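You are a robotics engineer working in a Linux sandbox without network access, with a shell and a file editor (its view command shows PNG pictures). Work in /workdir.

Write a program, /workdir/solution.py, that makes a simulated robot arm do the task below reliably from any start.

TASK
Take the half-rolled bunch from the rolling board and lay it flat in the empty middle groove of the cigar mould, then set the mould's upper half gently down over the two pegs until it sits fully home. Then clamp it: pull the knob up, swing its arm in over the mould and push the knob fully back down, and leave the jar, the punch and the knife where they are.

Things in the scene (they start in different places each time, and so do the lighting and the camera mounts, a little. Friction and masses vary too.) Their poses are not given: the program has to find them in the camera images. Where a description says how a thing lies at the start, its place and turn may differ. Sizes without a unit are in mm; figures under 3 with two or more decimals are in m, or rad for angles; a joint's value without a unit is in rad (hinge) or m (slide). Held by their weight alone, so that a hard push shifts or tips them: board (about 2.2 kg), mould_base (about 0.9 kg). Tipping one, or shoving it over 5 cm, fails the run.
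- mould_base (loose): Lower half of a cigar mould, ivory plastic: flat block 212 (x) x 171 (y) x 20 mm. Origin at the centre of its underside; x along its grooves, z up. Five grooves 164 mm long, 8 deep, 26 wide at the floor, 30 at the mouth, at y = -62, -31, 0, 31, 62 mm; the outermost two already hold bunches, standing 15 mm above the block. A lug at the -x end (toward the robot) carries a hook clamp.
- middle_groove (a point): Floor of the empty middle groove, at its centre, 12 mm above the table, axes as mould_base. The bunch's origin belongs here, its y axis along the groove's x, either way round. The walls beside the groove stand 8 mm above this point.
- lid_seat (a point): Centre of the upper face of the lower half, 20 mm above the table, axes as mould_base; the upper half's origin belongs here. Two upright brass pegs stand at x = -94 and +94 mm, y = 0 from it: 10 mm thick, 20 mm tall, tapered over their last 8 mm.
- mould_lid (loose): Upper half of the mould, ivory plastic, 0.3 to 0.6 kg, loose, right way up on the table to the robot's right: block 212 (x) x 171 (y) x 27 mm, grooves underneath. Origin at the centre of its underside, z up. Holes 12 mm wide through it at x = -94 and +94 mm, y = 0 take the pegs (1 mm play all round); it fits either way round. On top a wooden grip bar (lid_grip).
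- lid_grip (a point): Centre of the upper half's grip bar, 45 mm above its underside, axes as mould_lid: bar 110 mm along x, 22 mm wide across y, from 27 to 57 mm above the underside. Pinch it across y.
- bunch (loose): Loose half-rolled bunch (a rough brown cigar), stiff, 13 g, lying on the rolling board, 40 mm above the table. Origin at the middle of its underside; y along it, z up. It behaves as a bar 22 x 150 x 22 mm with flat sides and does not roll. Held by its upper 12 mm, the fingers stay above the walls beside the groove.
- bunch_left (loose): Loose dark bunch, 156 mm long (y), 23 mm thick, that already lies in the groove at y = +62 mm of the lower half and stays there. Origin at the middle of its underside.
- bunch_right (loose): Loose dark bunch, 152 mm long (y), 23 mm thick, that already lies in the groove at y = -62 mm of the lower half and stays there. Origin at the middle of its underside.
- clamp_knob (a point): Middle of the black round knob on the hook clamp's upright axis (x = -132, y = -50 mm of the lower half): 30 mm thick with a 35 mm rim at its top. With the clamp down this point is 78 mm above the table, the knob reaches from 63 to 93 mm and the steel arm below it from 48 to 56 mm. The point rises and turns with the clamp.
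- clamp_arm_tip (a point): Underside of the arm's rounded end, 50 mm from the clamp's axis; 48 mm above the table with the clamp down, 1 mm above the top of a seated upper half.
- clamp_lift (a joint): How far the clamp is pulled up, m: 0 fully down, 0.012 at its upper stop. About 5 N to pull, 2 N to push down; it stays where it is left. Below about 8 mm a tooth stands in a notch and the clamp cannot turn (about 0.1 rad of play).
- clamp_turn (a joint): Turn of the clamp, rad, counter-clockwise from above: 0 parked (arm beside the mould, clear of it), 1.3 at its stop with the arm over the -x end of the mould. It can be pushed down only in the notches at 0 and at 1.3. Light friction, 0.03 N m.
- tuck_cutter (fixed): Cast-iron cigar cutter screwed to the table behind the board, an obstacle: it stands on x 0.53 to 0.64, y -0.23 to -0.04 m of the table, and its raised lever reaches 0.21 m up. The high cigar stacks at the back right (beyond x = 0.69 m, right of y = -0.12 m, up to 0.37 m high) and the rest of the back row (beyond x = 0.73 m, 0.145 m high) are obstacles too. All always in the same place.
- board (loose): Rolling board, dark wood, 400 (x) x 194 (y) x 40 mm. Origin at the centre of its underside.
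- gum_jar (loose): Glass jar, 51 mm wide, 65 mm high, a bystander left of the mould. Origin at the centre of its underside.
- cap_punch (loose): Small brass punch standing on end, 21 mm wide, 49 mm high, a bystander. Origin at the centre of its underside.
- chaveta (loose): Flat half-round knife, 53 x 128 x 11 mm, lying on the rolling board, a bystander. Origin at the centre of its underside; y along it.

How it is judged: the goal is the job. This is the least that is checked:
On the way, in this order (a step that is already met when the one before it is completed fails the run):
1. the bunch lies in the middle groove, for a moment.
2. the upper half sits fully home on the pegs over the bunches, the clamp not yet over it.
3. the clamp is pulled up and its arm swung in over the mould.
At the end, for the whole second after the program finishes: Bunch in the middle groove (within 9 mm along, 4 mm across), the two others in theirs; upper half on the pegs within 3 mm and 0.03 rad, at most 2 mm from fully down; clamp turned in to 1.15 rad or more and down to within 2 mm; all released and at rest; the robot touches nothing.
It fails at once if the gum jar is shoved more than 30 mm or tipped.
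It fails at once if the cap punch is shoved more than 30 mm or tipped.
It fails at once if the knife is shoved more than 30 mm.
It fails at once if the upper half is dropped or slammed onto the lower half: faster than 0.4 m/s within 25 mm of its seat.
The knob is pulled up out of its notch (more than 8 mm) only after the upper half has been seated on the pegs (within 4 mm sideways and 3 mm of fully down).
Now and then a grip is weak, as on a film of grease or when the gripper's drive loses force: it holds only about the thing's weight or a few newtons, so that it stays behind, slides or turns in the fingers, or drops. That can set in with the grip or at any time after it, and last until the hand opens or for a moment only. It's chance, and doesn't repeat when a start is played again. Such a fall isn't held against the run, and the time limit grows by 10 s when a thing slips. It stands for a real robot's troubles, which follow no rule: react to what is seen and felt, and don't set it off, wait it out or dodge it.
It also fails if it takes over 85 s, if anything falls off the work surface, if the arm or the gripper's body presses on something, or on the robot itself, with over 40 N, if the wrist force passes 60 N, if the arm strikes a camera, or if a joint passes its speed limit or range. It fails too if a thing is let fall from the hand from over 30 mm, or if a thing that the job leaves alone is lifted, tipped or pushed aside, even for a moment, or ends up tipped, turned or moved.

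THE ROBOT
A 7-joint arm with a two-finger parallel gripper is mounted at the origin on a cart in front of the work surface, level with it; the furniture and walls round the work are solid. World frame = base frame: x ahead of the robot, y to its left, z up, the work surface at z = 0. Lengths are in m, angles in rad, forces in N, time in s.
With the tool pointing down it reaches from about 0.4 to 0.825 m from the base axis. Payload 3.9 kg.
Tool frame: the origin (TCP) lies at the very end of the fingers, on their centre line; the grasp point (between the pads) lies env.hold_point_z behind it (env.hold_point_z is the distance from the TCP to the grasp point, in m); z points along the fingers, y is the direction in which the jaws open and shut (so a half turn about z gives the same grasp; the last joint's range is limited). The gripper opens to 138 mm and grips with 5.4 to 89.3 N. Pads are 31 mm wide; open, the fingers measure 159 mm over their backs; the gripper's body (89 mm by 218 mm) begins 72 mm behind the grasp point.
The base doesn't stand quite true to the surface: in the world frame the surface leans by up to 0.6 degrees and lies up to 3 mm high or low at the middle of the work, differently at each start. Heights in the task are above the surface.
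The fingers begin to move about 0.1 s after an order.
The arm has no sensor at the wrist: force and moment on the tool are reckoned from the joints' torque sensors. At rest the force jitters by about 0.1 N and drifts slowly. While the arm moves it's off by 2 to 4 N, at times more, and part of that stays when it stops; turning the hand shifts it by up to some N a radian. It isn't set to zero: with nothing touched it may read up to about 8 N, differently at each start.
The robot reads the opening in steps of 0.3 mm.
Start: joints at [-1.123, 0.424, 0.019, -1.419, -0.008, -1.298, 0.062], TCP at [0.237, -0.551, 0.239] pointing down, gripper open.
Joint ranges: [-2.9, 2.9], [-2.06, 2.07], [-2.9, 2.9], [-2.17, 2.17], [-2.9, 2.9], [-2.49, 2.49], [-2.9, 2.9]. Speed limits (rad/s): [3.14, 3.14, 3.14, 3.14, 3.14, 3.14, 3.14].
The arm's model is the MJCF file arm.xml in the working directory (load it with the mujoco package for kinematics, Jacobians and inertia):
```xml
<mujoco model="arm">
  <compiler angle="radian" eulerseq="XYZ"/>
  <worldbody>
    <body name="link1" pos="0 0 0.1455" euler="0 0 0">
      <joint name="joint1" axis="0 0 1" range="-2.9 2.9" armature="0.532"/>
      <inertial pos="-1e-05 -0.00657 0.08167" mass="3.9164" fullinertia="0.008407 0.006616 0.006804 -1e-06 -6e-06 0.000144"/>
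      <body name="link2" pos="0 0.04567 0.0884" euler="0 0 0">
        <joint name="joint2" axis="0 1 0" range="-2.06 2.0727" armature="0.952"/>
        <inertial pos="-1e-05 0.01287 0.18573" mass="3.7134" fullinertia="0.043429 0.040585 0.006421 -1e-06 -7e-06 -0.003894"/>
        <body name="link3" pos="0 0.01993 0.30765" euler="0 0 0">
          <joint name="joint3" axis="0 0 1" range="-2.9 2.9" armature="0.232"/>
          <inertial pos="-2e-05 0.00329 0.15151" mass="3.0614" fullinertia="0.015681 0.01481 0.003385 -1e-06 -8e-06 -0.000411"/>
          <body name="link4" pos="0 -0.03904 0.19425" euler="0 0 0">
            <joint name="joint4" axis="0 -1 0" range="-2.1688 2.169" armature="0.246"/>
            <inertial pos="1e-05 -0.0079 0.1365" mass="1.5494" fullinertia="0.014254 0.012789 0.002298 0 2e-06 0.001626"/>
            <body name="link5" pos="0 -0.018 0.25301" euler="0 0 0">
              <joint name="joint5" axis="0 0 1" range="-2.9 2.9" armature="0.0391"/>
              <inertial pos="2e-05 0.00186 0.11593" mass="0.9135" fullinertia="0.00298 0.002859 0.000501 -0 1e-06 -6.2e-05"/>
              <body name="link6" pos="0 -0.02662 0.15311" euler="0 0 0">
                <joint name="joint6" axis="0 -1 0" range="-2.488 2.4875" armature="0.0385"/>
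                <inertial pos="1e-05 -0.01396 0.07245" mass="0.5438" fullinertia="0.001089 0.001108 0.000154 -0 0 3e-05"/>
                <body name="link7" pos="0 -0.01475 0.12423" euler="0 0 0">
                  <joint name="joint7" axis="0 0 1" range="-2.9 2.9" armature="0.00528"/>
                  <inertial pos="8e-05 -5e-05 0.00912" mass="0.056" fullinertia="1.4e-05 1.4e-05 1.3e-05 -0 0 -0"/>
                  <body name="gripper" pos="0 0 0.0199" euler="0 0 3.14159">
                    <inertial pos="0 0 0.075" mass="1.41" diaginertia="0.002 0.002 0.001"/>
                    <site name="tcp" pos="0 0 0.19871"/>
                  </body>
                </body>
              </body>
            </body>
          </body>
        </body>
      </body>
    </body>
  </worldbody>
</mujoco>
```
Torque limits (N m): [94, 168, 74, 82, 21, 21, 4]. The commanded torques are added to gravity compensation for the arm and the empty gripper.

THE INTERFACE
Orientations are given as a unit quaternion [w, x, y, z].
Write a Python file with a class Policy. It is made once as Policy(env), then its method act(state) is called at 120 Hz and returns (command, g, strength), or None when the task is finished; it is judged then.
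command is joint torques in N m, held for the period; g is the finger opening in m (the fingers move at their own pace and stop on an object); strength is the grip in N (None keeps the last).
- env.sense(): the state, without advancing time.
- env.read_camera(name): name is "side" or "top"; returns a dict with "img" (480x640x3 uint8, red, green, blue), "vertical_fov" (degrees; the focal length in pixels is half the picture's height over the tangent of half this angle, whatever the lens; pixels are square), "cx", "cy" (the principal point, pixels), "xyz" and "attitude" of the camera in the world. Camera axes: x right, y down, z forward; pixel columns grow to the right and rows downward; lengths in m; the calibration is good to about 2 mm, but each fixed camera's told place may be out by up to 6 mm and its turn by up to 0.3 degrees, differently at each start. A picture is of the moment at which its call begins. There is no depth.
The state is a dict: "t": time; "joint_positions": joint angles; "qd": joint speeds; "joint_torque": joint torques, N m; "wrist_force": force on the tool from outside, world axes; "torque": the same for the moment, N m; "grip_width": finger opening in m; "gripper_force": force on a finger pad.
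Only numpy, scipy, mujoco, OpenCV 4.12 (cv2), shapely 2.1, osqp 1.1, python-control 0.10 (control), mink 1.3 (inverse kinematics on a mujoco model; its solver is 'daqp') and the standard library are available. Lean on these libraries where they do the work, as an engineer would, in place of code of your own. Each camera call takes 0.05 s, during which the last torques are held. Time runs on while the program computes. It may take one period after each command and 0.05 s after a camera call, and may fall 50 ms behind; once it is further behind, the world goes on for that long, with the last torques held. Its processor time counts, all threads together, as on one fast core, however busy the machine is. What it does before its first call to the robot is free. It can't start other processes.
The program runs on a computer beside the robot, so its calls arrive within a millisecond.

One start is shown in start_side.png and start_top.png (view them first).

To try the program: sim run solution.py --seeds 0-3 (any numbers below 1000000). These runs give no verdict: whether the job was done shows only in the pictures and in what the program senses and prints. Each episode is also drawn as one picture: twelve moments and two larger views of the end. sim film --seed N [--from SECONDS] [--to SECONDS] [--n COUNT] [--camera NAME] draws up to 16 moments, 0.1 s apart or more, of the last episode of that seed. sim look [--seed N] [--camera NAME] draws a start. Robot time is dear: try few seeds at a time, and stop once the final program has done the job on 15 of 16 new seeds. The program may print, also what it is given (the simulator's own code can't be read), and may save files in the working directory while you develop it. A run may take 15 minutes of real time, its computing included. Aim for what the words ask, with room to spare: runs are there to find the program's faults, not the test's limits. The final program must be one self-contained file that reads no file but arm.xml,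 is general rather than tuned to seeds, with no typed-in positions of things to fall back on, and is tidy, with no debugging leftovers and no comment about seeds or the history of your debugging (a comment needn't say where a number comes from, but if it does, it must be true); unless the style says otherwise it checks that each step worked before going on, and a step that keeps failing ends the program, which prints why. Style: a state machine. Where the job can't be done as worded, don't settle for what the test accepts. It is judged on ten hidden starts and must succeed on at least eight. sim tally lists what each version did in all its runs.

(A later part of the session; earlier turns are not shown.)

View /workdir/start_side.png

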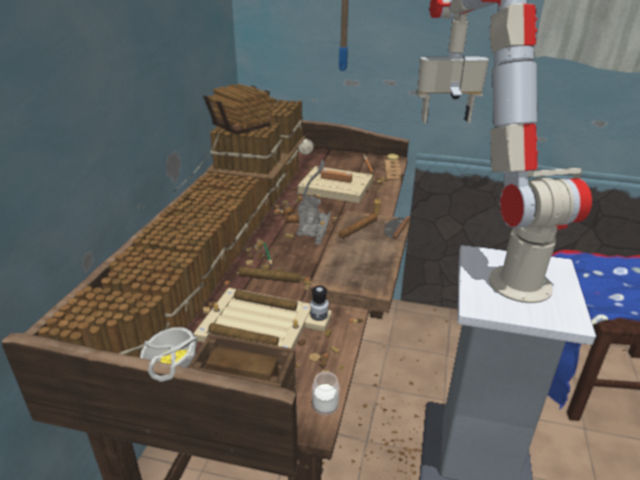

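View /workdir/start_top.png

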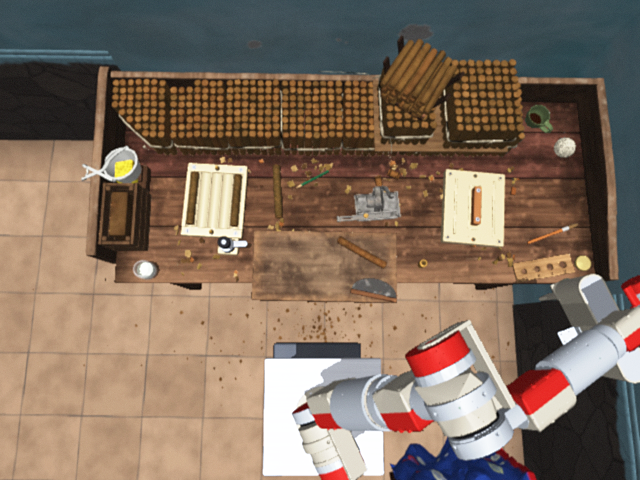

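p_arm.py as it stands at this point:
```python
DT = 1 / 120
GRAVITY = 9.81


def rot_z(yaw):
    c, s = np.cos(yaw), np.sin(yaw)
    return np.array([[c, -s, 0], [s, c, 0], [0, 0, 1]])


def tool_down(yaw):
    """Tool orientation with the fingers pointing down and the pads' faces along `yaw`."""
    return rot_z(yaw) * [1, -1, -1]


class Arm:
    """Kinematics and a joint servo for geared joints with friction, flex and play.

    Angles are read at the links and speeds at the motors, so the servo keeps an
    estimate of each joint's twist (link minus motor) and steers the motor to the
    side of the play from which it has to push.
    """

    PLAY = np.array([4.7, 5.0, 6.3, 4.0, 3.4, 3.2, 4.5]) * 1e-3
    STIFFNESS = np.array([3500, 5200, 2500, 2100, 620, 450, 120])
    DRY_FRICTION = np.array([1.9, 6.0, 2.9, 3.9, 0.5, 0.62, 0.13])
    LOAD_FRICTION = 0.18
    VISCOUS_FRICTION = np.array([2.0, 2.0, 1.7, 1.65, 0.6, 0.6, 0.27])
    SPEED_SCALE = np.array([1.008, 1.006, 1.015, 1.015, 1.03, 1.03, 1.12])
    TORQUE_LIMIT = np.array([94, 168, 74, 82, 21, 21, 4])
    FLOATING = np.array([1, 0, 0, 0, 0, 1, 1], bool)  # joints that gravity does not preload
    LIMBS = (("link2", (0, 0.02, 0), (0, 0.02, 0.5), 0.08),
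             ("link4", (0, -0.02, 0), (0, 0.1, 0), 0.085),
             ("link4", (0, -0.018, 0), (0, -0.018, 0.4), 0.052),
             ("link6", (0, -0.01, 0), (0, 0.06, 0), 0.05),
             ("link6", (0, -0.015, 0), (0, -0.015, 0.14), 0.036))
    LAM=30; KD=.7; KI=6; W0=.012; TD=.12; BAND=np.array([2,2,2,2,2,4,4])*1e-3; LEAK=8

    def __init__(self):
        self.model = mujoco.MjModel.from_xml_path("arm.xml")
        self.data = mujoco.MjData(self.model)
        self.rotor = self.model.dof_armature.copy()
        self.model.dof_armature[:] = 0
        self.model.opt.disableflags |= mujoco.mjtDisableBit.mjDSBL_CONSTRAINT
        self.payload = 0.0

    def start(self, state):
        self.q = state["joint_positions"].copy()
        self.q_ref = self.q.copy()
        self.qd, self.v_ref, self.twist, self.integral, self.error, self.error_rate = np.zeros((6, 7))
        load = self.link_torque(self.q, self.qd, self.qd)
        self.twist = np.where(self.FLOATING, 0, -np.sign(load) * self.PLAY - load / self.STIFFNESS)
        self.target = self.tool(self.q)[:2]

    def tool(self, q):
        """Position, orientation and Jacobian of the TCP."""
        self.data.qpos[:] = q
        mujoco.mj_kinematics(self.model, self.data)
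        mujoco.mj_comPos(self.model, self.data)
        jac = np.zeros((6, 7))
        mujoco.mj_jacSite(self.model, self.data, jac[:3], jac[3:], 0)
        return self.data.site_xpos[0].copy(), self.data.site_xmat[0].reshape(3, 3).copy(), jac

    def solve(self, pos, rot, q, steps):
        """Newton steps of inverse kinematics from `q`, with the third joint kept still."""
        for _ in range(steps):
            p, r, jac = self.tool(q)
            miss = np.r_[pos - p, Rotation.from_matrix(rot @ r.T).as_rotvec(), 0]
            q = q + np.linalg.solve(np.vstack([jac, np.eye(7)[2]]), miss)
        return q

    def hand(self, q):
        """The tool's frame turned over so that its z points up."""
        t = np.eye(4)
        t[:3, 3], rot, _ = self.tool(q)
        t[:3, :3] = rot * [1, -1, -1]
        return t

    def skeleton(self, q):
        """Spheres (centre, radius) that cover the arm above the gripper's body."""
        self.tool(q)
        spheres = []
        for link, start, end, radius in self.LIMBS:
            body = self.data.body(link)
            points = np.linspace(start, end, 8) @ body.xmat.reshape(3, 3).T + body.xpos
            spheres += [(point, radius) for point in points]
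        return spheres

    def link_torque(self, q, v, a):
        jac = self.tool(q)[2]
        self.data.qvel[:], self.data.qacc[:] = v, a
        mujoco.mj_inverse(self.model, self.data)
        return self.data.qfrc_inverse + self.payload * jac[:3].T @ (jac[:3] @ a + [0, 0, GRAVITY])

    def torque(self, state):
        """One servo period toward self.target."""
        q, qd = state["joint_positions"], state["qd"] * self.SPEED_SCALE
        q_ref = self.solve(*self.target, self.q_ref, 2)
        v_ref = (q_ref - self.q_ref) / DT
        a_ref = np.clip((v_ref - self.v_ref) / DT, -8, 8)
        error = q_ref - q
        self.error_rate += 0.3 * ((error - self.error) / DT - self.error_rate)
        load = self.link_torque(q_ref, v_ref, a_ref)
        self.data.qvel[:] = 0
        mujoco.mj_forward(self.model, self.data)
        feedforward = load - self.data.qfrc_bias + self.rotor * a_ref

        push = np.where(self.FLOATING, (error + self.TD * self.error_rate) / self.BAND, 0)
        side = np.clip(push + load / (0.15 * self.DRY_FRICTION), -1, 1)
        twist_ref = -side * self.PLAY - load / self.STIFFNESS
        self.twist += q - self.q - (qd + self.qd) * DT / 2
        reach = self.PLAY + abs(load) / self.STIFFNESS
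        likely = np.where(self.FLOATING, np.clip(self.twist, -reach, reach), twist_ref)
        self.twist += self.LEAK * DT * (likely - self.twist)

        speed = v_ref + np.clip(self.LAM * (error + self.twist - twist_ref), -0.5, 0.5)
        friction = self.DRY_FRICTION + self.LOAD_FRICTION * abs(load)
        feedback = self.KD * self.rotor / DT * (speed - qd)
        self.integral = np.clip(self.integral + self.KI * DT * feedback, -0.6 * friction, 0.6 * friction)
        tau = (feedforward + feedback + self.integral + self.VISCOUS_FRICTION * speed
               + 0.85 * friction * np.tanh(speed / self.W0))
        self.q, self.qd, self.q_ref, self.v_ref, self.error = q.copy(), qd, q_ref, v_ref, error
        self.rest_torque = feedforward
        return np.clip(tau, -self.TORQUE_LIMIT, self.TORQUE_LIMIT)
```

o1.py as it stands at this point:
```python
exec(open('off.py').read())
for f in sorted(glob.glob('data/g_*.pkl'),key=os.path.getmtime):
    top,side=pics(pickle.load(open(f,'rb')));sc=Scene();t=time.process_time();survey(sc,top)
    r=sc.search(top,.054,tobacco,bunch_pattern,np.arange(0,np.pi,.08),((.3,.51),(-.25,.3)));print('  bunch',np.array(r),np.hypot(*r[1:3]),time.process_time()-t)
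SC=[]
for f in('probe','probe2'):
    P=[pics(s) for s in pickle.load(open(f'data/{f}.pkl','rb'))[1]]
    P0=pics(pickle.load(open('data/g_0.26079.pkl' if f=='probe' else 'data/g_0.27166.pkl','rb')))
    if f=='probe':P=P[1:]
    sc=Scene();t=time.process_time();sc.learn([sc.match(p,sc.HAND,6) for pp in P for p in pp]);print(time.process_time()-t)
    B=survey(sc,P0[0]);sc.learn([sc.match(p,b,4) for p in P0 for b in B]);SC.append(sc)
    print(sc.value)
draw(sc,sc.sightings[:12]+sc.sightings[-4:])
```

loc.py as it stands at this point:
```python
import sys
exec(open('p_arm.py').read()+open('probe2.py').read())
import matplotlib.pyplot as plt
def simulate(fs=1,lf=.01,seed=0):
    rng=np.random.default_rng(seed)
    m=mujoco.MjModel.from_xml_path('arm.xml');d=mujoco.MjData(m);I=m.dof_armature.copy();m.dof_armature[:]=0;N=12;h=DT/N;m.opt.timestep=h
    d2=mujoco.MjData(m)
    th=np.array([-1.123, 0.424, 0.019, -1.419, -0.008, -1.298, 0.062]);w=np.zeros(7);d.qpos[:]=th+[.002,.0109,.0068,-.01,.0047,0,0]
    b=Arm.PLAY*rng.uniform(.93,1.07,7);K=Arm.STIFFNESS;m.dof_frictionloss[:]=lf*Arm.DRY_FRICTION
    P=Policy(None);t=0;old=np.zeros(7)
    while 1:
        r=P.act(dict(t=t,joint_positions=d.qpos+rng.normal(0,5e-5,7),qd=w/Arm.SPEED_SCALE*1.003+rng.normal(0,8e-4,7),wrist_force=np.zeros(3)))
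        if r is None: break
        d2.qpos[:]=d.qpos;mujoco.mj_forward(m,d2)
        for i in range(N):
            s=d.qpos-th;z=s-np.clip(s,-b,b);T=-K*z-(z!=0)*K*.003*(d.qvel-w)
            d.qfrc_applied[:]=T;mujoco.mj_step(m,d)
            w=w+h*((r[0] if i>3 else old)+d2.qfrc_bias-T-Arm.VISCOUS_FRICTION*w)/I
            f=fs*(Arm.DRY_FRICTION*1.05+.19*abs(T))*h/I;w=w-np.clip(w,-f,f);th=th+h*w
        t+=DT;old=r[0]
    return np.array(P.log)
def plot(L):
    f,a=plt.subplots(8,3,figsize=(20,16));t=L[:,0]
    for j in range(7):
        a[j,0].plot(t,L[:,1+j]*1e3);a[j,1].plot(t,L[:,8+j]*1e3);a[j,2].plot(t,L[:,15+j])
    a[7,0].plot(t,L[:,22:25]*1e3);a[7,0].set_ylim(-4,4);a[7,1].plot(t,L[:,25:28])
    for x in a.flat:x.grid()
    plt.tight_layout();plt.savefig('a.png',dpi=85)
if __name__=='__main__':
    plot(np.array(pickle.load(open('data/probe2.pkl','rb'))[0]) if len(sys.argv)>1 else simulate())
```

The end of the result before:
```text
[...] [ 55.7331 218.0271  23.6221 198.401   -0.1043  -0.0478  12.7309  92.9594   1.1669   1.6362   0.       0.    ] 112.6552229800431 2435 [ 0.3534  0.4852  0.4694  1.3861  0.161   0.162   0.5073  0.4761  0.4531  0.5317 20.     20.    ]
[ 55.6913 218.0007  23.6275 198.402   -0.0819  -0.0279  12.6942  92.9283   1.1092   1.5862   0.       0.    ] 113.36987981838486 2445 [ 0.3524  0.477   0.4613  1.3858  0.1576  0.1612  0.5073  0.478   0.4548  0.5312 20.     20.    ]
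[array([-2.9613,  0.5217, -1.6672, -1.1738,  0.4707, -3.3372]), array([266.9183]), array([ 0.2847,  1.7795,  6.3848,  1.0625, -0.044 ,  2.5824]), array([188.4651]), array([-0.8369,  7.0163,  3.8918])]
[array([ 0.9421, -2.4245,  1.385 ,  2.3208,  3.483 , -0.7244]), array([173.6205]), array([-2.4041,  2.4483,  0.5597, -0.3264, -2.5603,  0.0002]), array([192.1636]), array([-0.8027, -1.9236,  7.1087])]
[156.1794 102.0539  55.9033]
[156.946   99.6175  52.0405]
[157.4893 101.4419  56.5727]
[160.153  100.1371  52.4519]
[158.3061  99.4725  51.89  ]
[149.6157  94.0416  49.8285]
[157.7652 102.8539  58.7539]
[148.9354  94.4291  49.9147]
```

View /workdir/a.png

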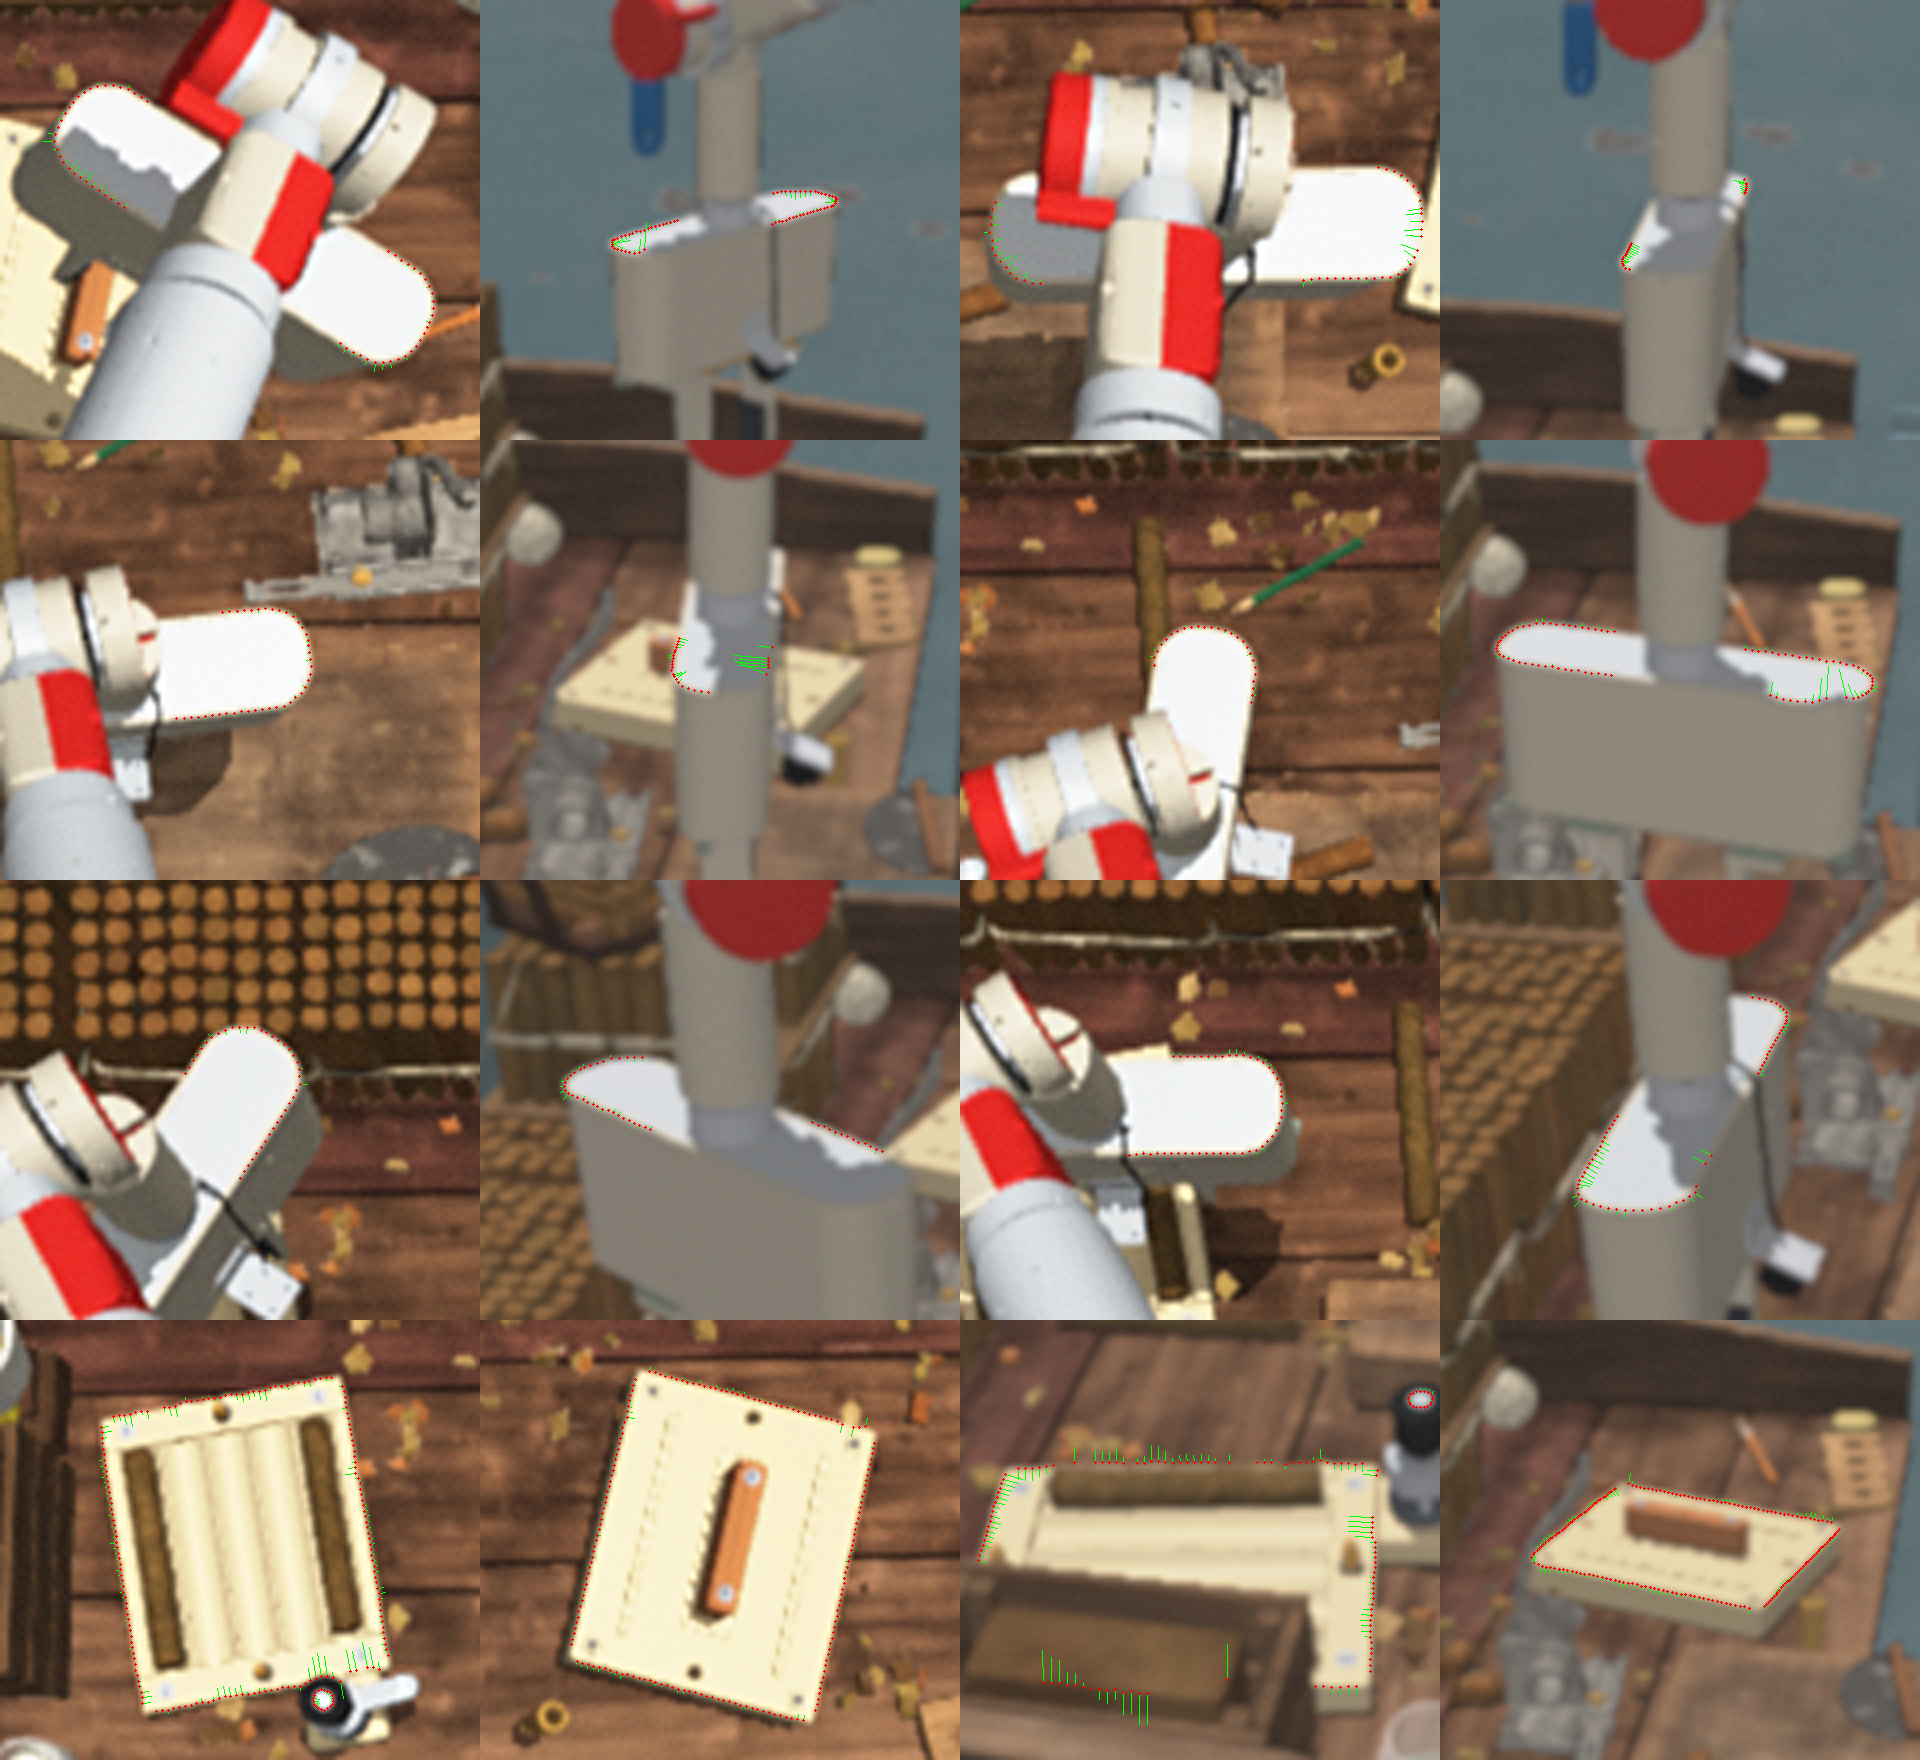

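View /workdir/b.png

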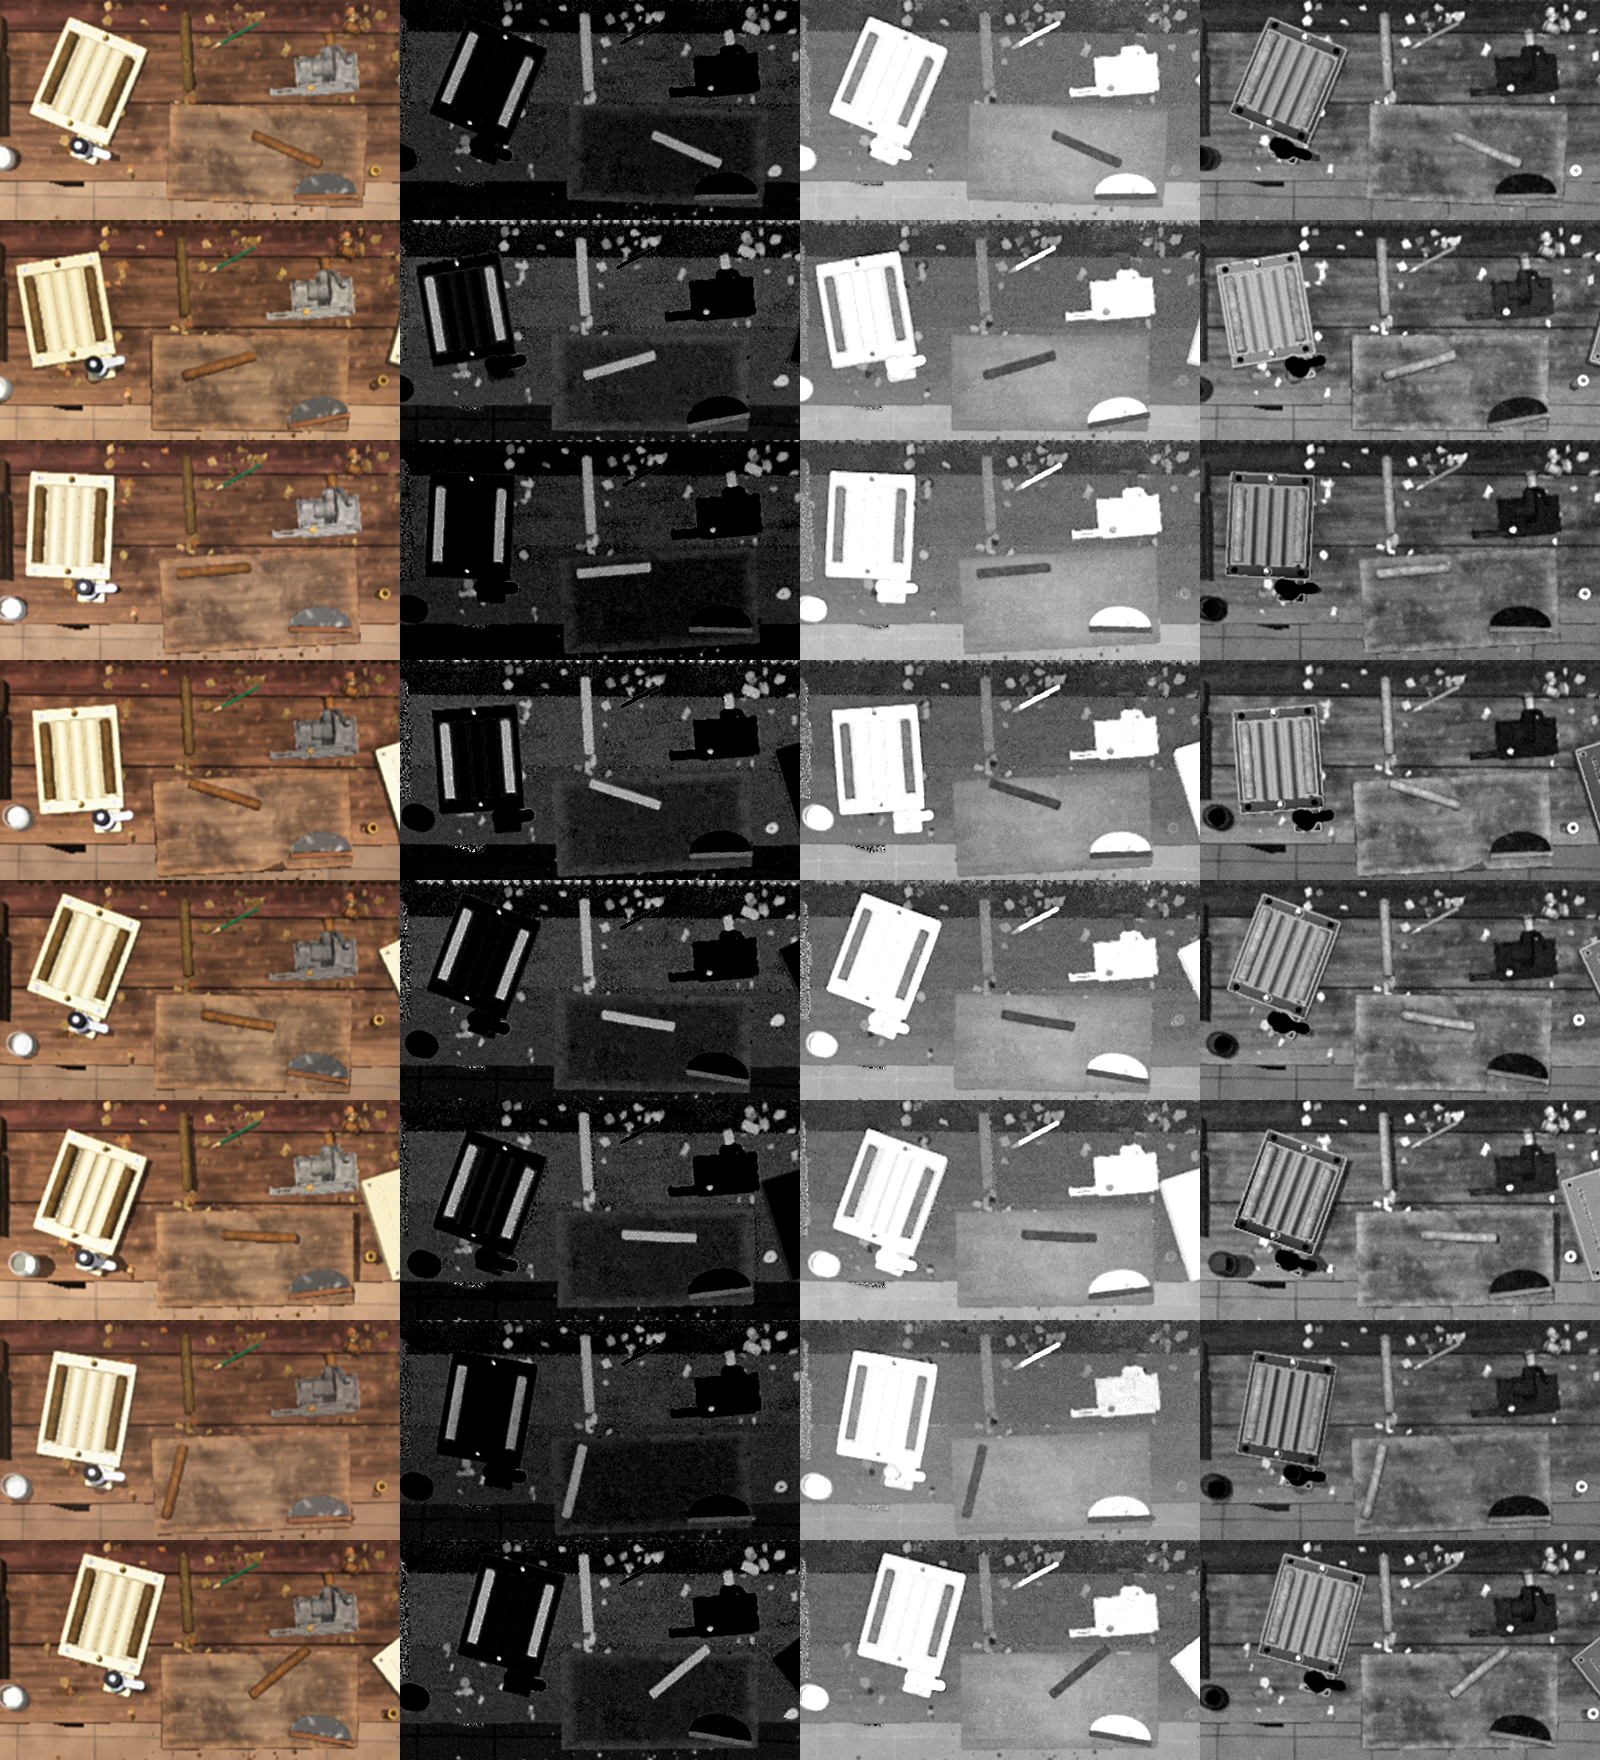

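```bash
cd /workdir; python - <<'E'
s=open('p_arm.py').read()
s=s.replace("self.error, self.error_rate = np.zeros((6, 7))","self.error, self.error_rate, self.error_sum = np.zeros((7, 7))")
s=s.replace('''        push = np.where(self.FLOATING, (error + self.TD * self.error_rate) / self.BAND, 0)
''','''        self.error_sum = np.clip(self.error_sum + self.TI * DT * error, -self.IC * self.BAND, self.IC * self.BAND)
        push = self.FLOATING * (error + self.TD * self.error_rate + self.error_sum) / self.BAND
''').replace("LEAK=8","LEAK=8; TI=5; IC=.5")
open('p_arm.py','w').write(s)
E
sed -i "s/exec(open('p_arm.py').read()/exec(open('p_head.py').read()+open('p_arm.py').read()/" loc.py
cat > tune.py <<'E'
from loc import *
from multiprocessing import Pool
def ev(c):
    old={k:getattr(Arm,k) for k in c}
    for k,v in c.items(): setattr(Arm,k,v)
    o=[]
    for fs,lf in((1,.01),(.8,.003),(1.25,.03)):
        L=simulate(fs,lf);k=L[:,0]>10.1;e=L[k,22:25]*1e3
        o+=[np.sqrt((e**2).sum(1).mean()),abs(e).max(),np.std(np.diff(e,2,axis=0)),L[k,35:42].std()*100]
    for k,v in old.items(): setattr(Arm,k,v)
    return c,np.round(o,2)
td=np.array([.12,0,0,0,0,.06,.02])
with Pool(4) as p:
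    for r in p.map(ev,[dict(TI=0),{},dict(TD=td),dict(TD=td,IC=.7),dict(TD=td,W0=.025),dict(TD=td,LAM=22),dict(TD=td,KD=.9),dict(TD=td,KI=3),dict(TD=td*1.5),dict(TD=td,KD=.9,KI=3,W0=.02),dict(TD=td,LEAK=4),dict(TD=td,KD=1,LAM=25,KI=4,W0=.02)]):print(r[1],{k:v if np.isscalar(v) else v[0] for k,v in r[0].items()})
E
OMP_NUM_THREADS=1 python tune.py
cat > o4.py <<'E'
exec(open('off.py').read())
top,side=pics(pickle.load(open('data/g_0.27166.pkl','rb')))
T=[]
for p,o in((top,(335,165)),(side,(270,150))):
    im=cv2.resize(p.img[o[1]:o[1]+100,o[0]:o[0]+90,::-1].astype(np.uint8),None,fx=9,fy=9,interpolation=cv2.INTER_CUBIC)
    for z,c in((0,(0,255,0)),(.12,(255,255,0)),(.21,(0,0,255))):
        P=p.project(np.array([[.53,-.23,z],[.64,-.23,z],[.64,-.04,z],[.53,-.04,z]]),np.zeros(6));cv2.polylines(im,[((P-o+.5)*9).astype(np.int32)],True,c)
    T.append(im)
cv2.imwrite('a.png',np.hstack(T))
E
python o4.py
```

View /workdir/a.png

```text
[0.63 0.99 0.1  3.03 0.68 1.08 0.1  3.21 0.6  0.89 0.1  2.67] {'TI': 0}
[0.66 1.28 0.1  2.61 0.42 0.91 0.1  3.21 0.36 0.52 0.1  2.35] {}
[0.65 1.03 0.1  2.37 0.71 1.21 0.1  2.56 0.5  0.86 0.1  2.3 ] {'TD': np.float64(0.12)}
[0.5  0.87 0.1  2.44 0.68 1.08 0.1  2.53 0.51 0.74 0.1  2.3 ] {'TD': np.float64(0.12), 'IC': 0.7}
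[0.76 1.02 0.1  2.34 0.6  0.8  0.1  2.37 1.16 1.39 0.1  2.33] {'TD': np.float64(0.12), 'W0': 0.025}
[0.67 0.9  0.1  2.24 0.74 1.02 0.1  2.34 0.61 0.83 0.1  2.28] {'TD': np.float64(0.12), 'LAM': 22}
[0.6  1.05 0.1  2.64 0.68 1.02 0.1  2.59 0.41 0.58 0.1  2.29] {'TD': np.float64(0.12), 'KD': 0.9}
[0.65 0.93 0.1  2.32 0.65 1.11 0.1  2.38 0.48 0.63 0.1  2.26] {'TD': np.float64(0.12), 'KI': 3}
[0.57 0.89 0.1  2.38 0.68 1.09 0.1  2.93 0.44 0.52 0.1  2.33] {'TD': np.float64(0.18)}
[0.49 0.75 0.1  2.32 0.81 1.19 0.1  2.42 0.5  0.78 0.1  2.29] {'TD': np.float64(0.12), 'KD': 0.9, 'KI': 3, 'W0': 0.02}
[0.51 0.83 0.1  2.36 0.57 0.88 0.1  2.65 0.4  0.58 0.1  2.29] {'TD': np.float64(0.12), 'LEAK': 4}
[0.69 1.   0.1  2.29 0.85 1.24 0.1  2.43 0.55 0.82 0.1  2.27] {'TD': np.float64(0.12), 'KD': 1, 'LAM': 25, 'KI': 4, 'W0': 0.02}
```

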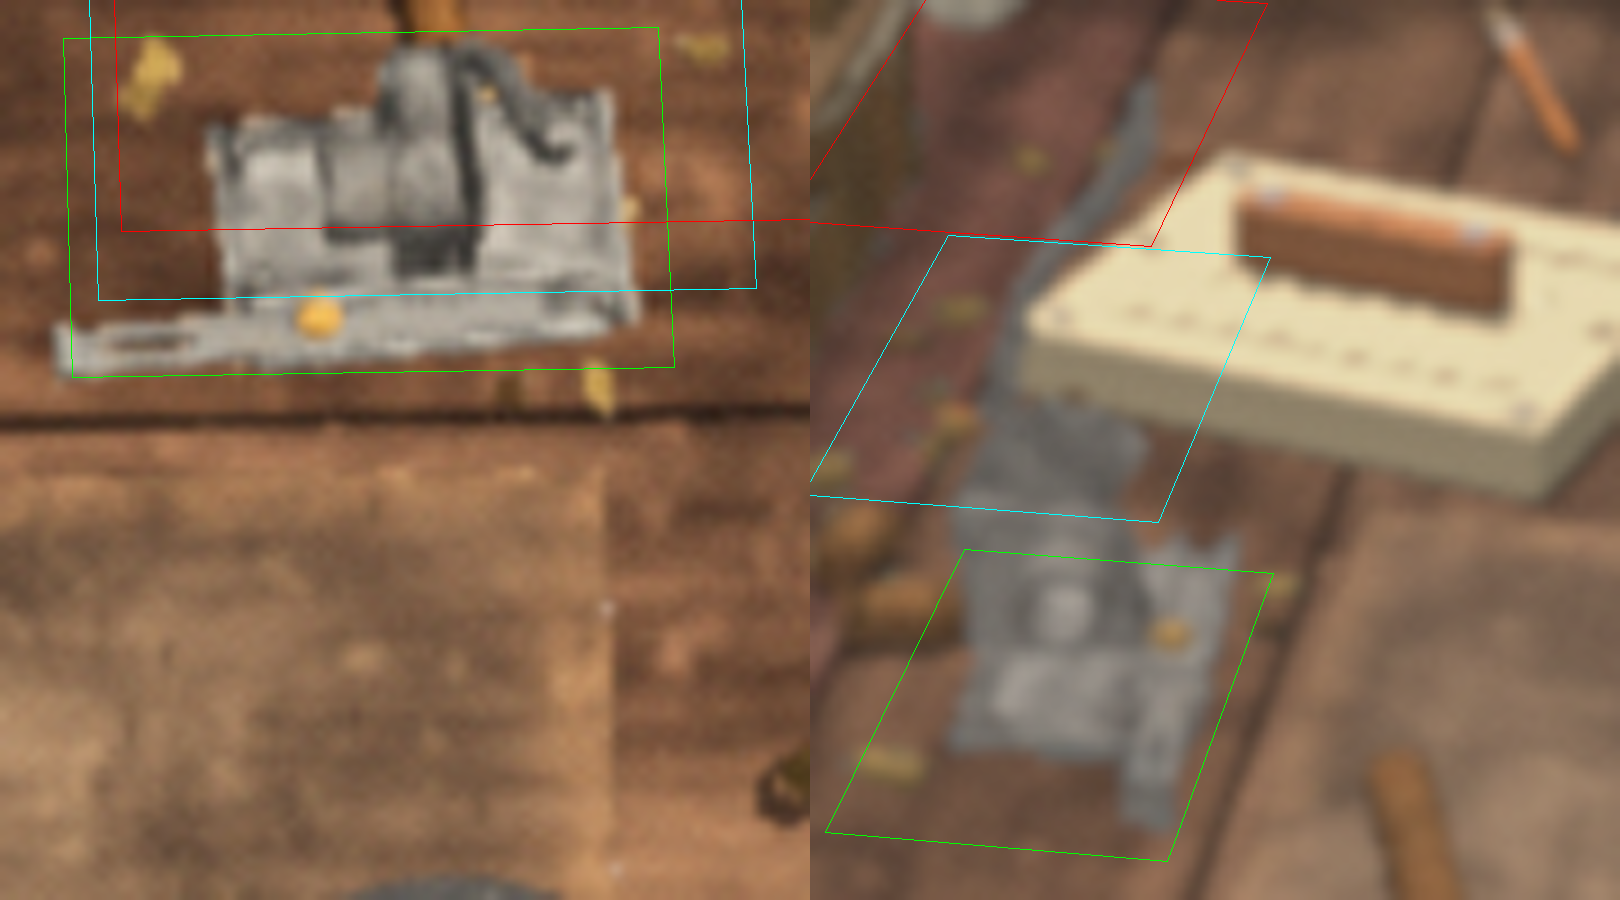

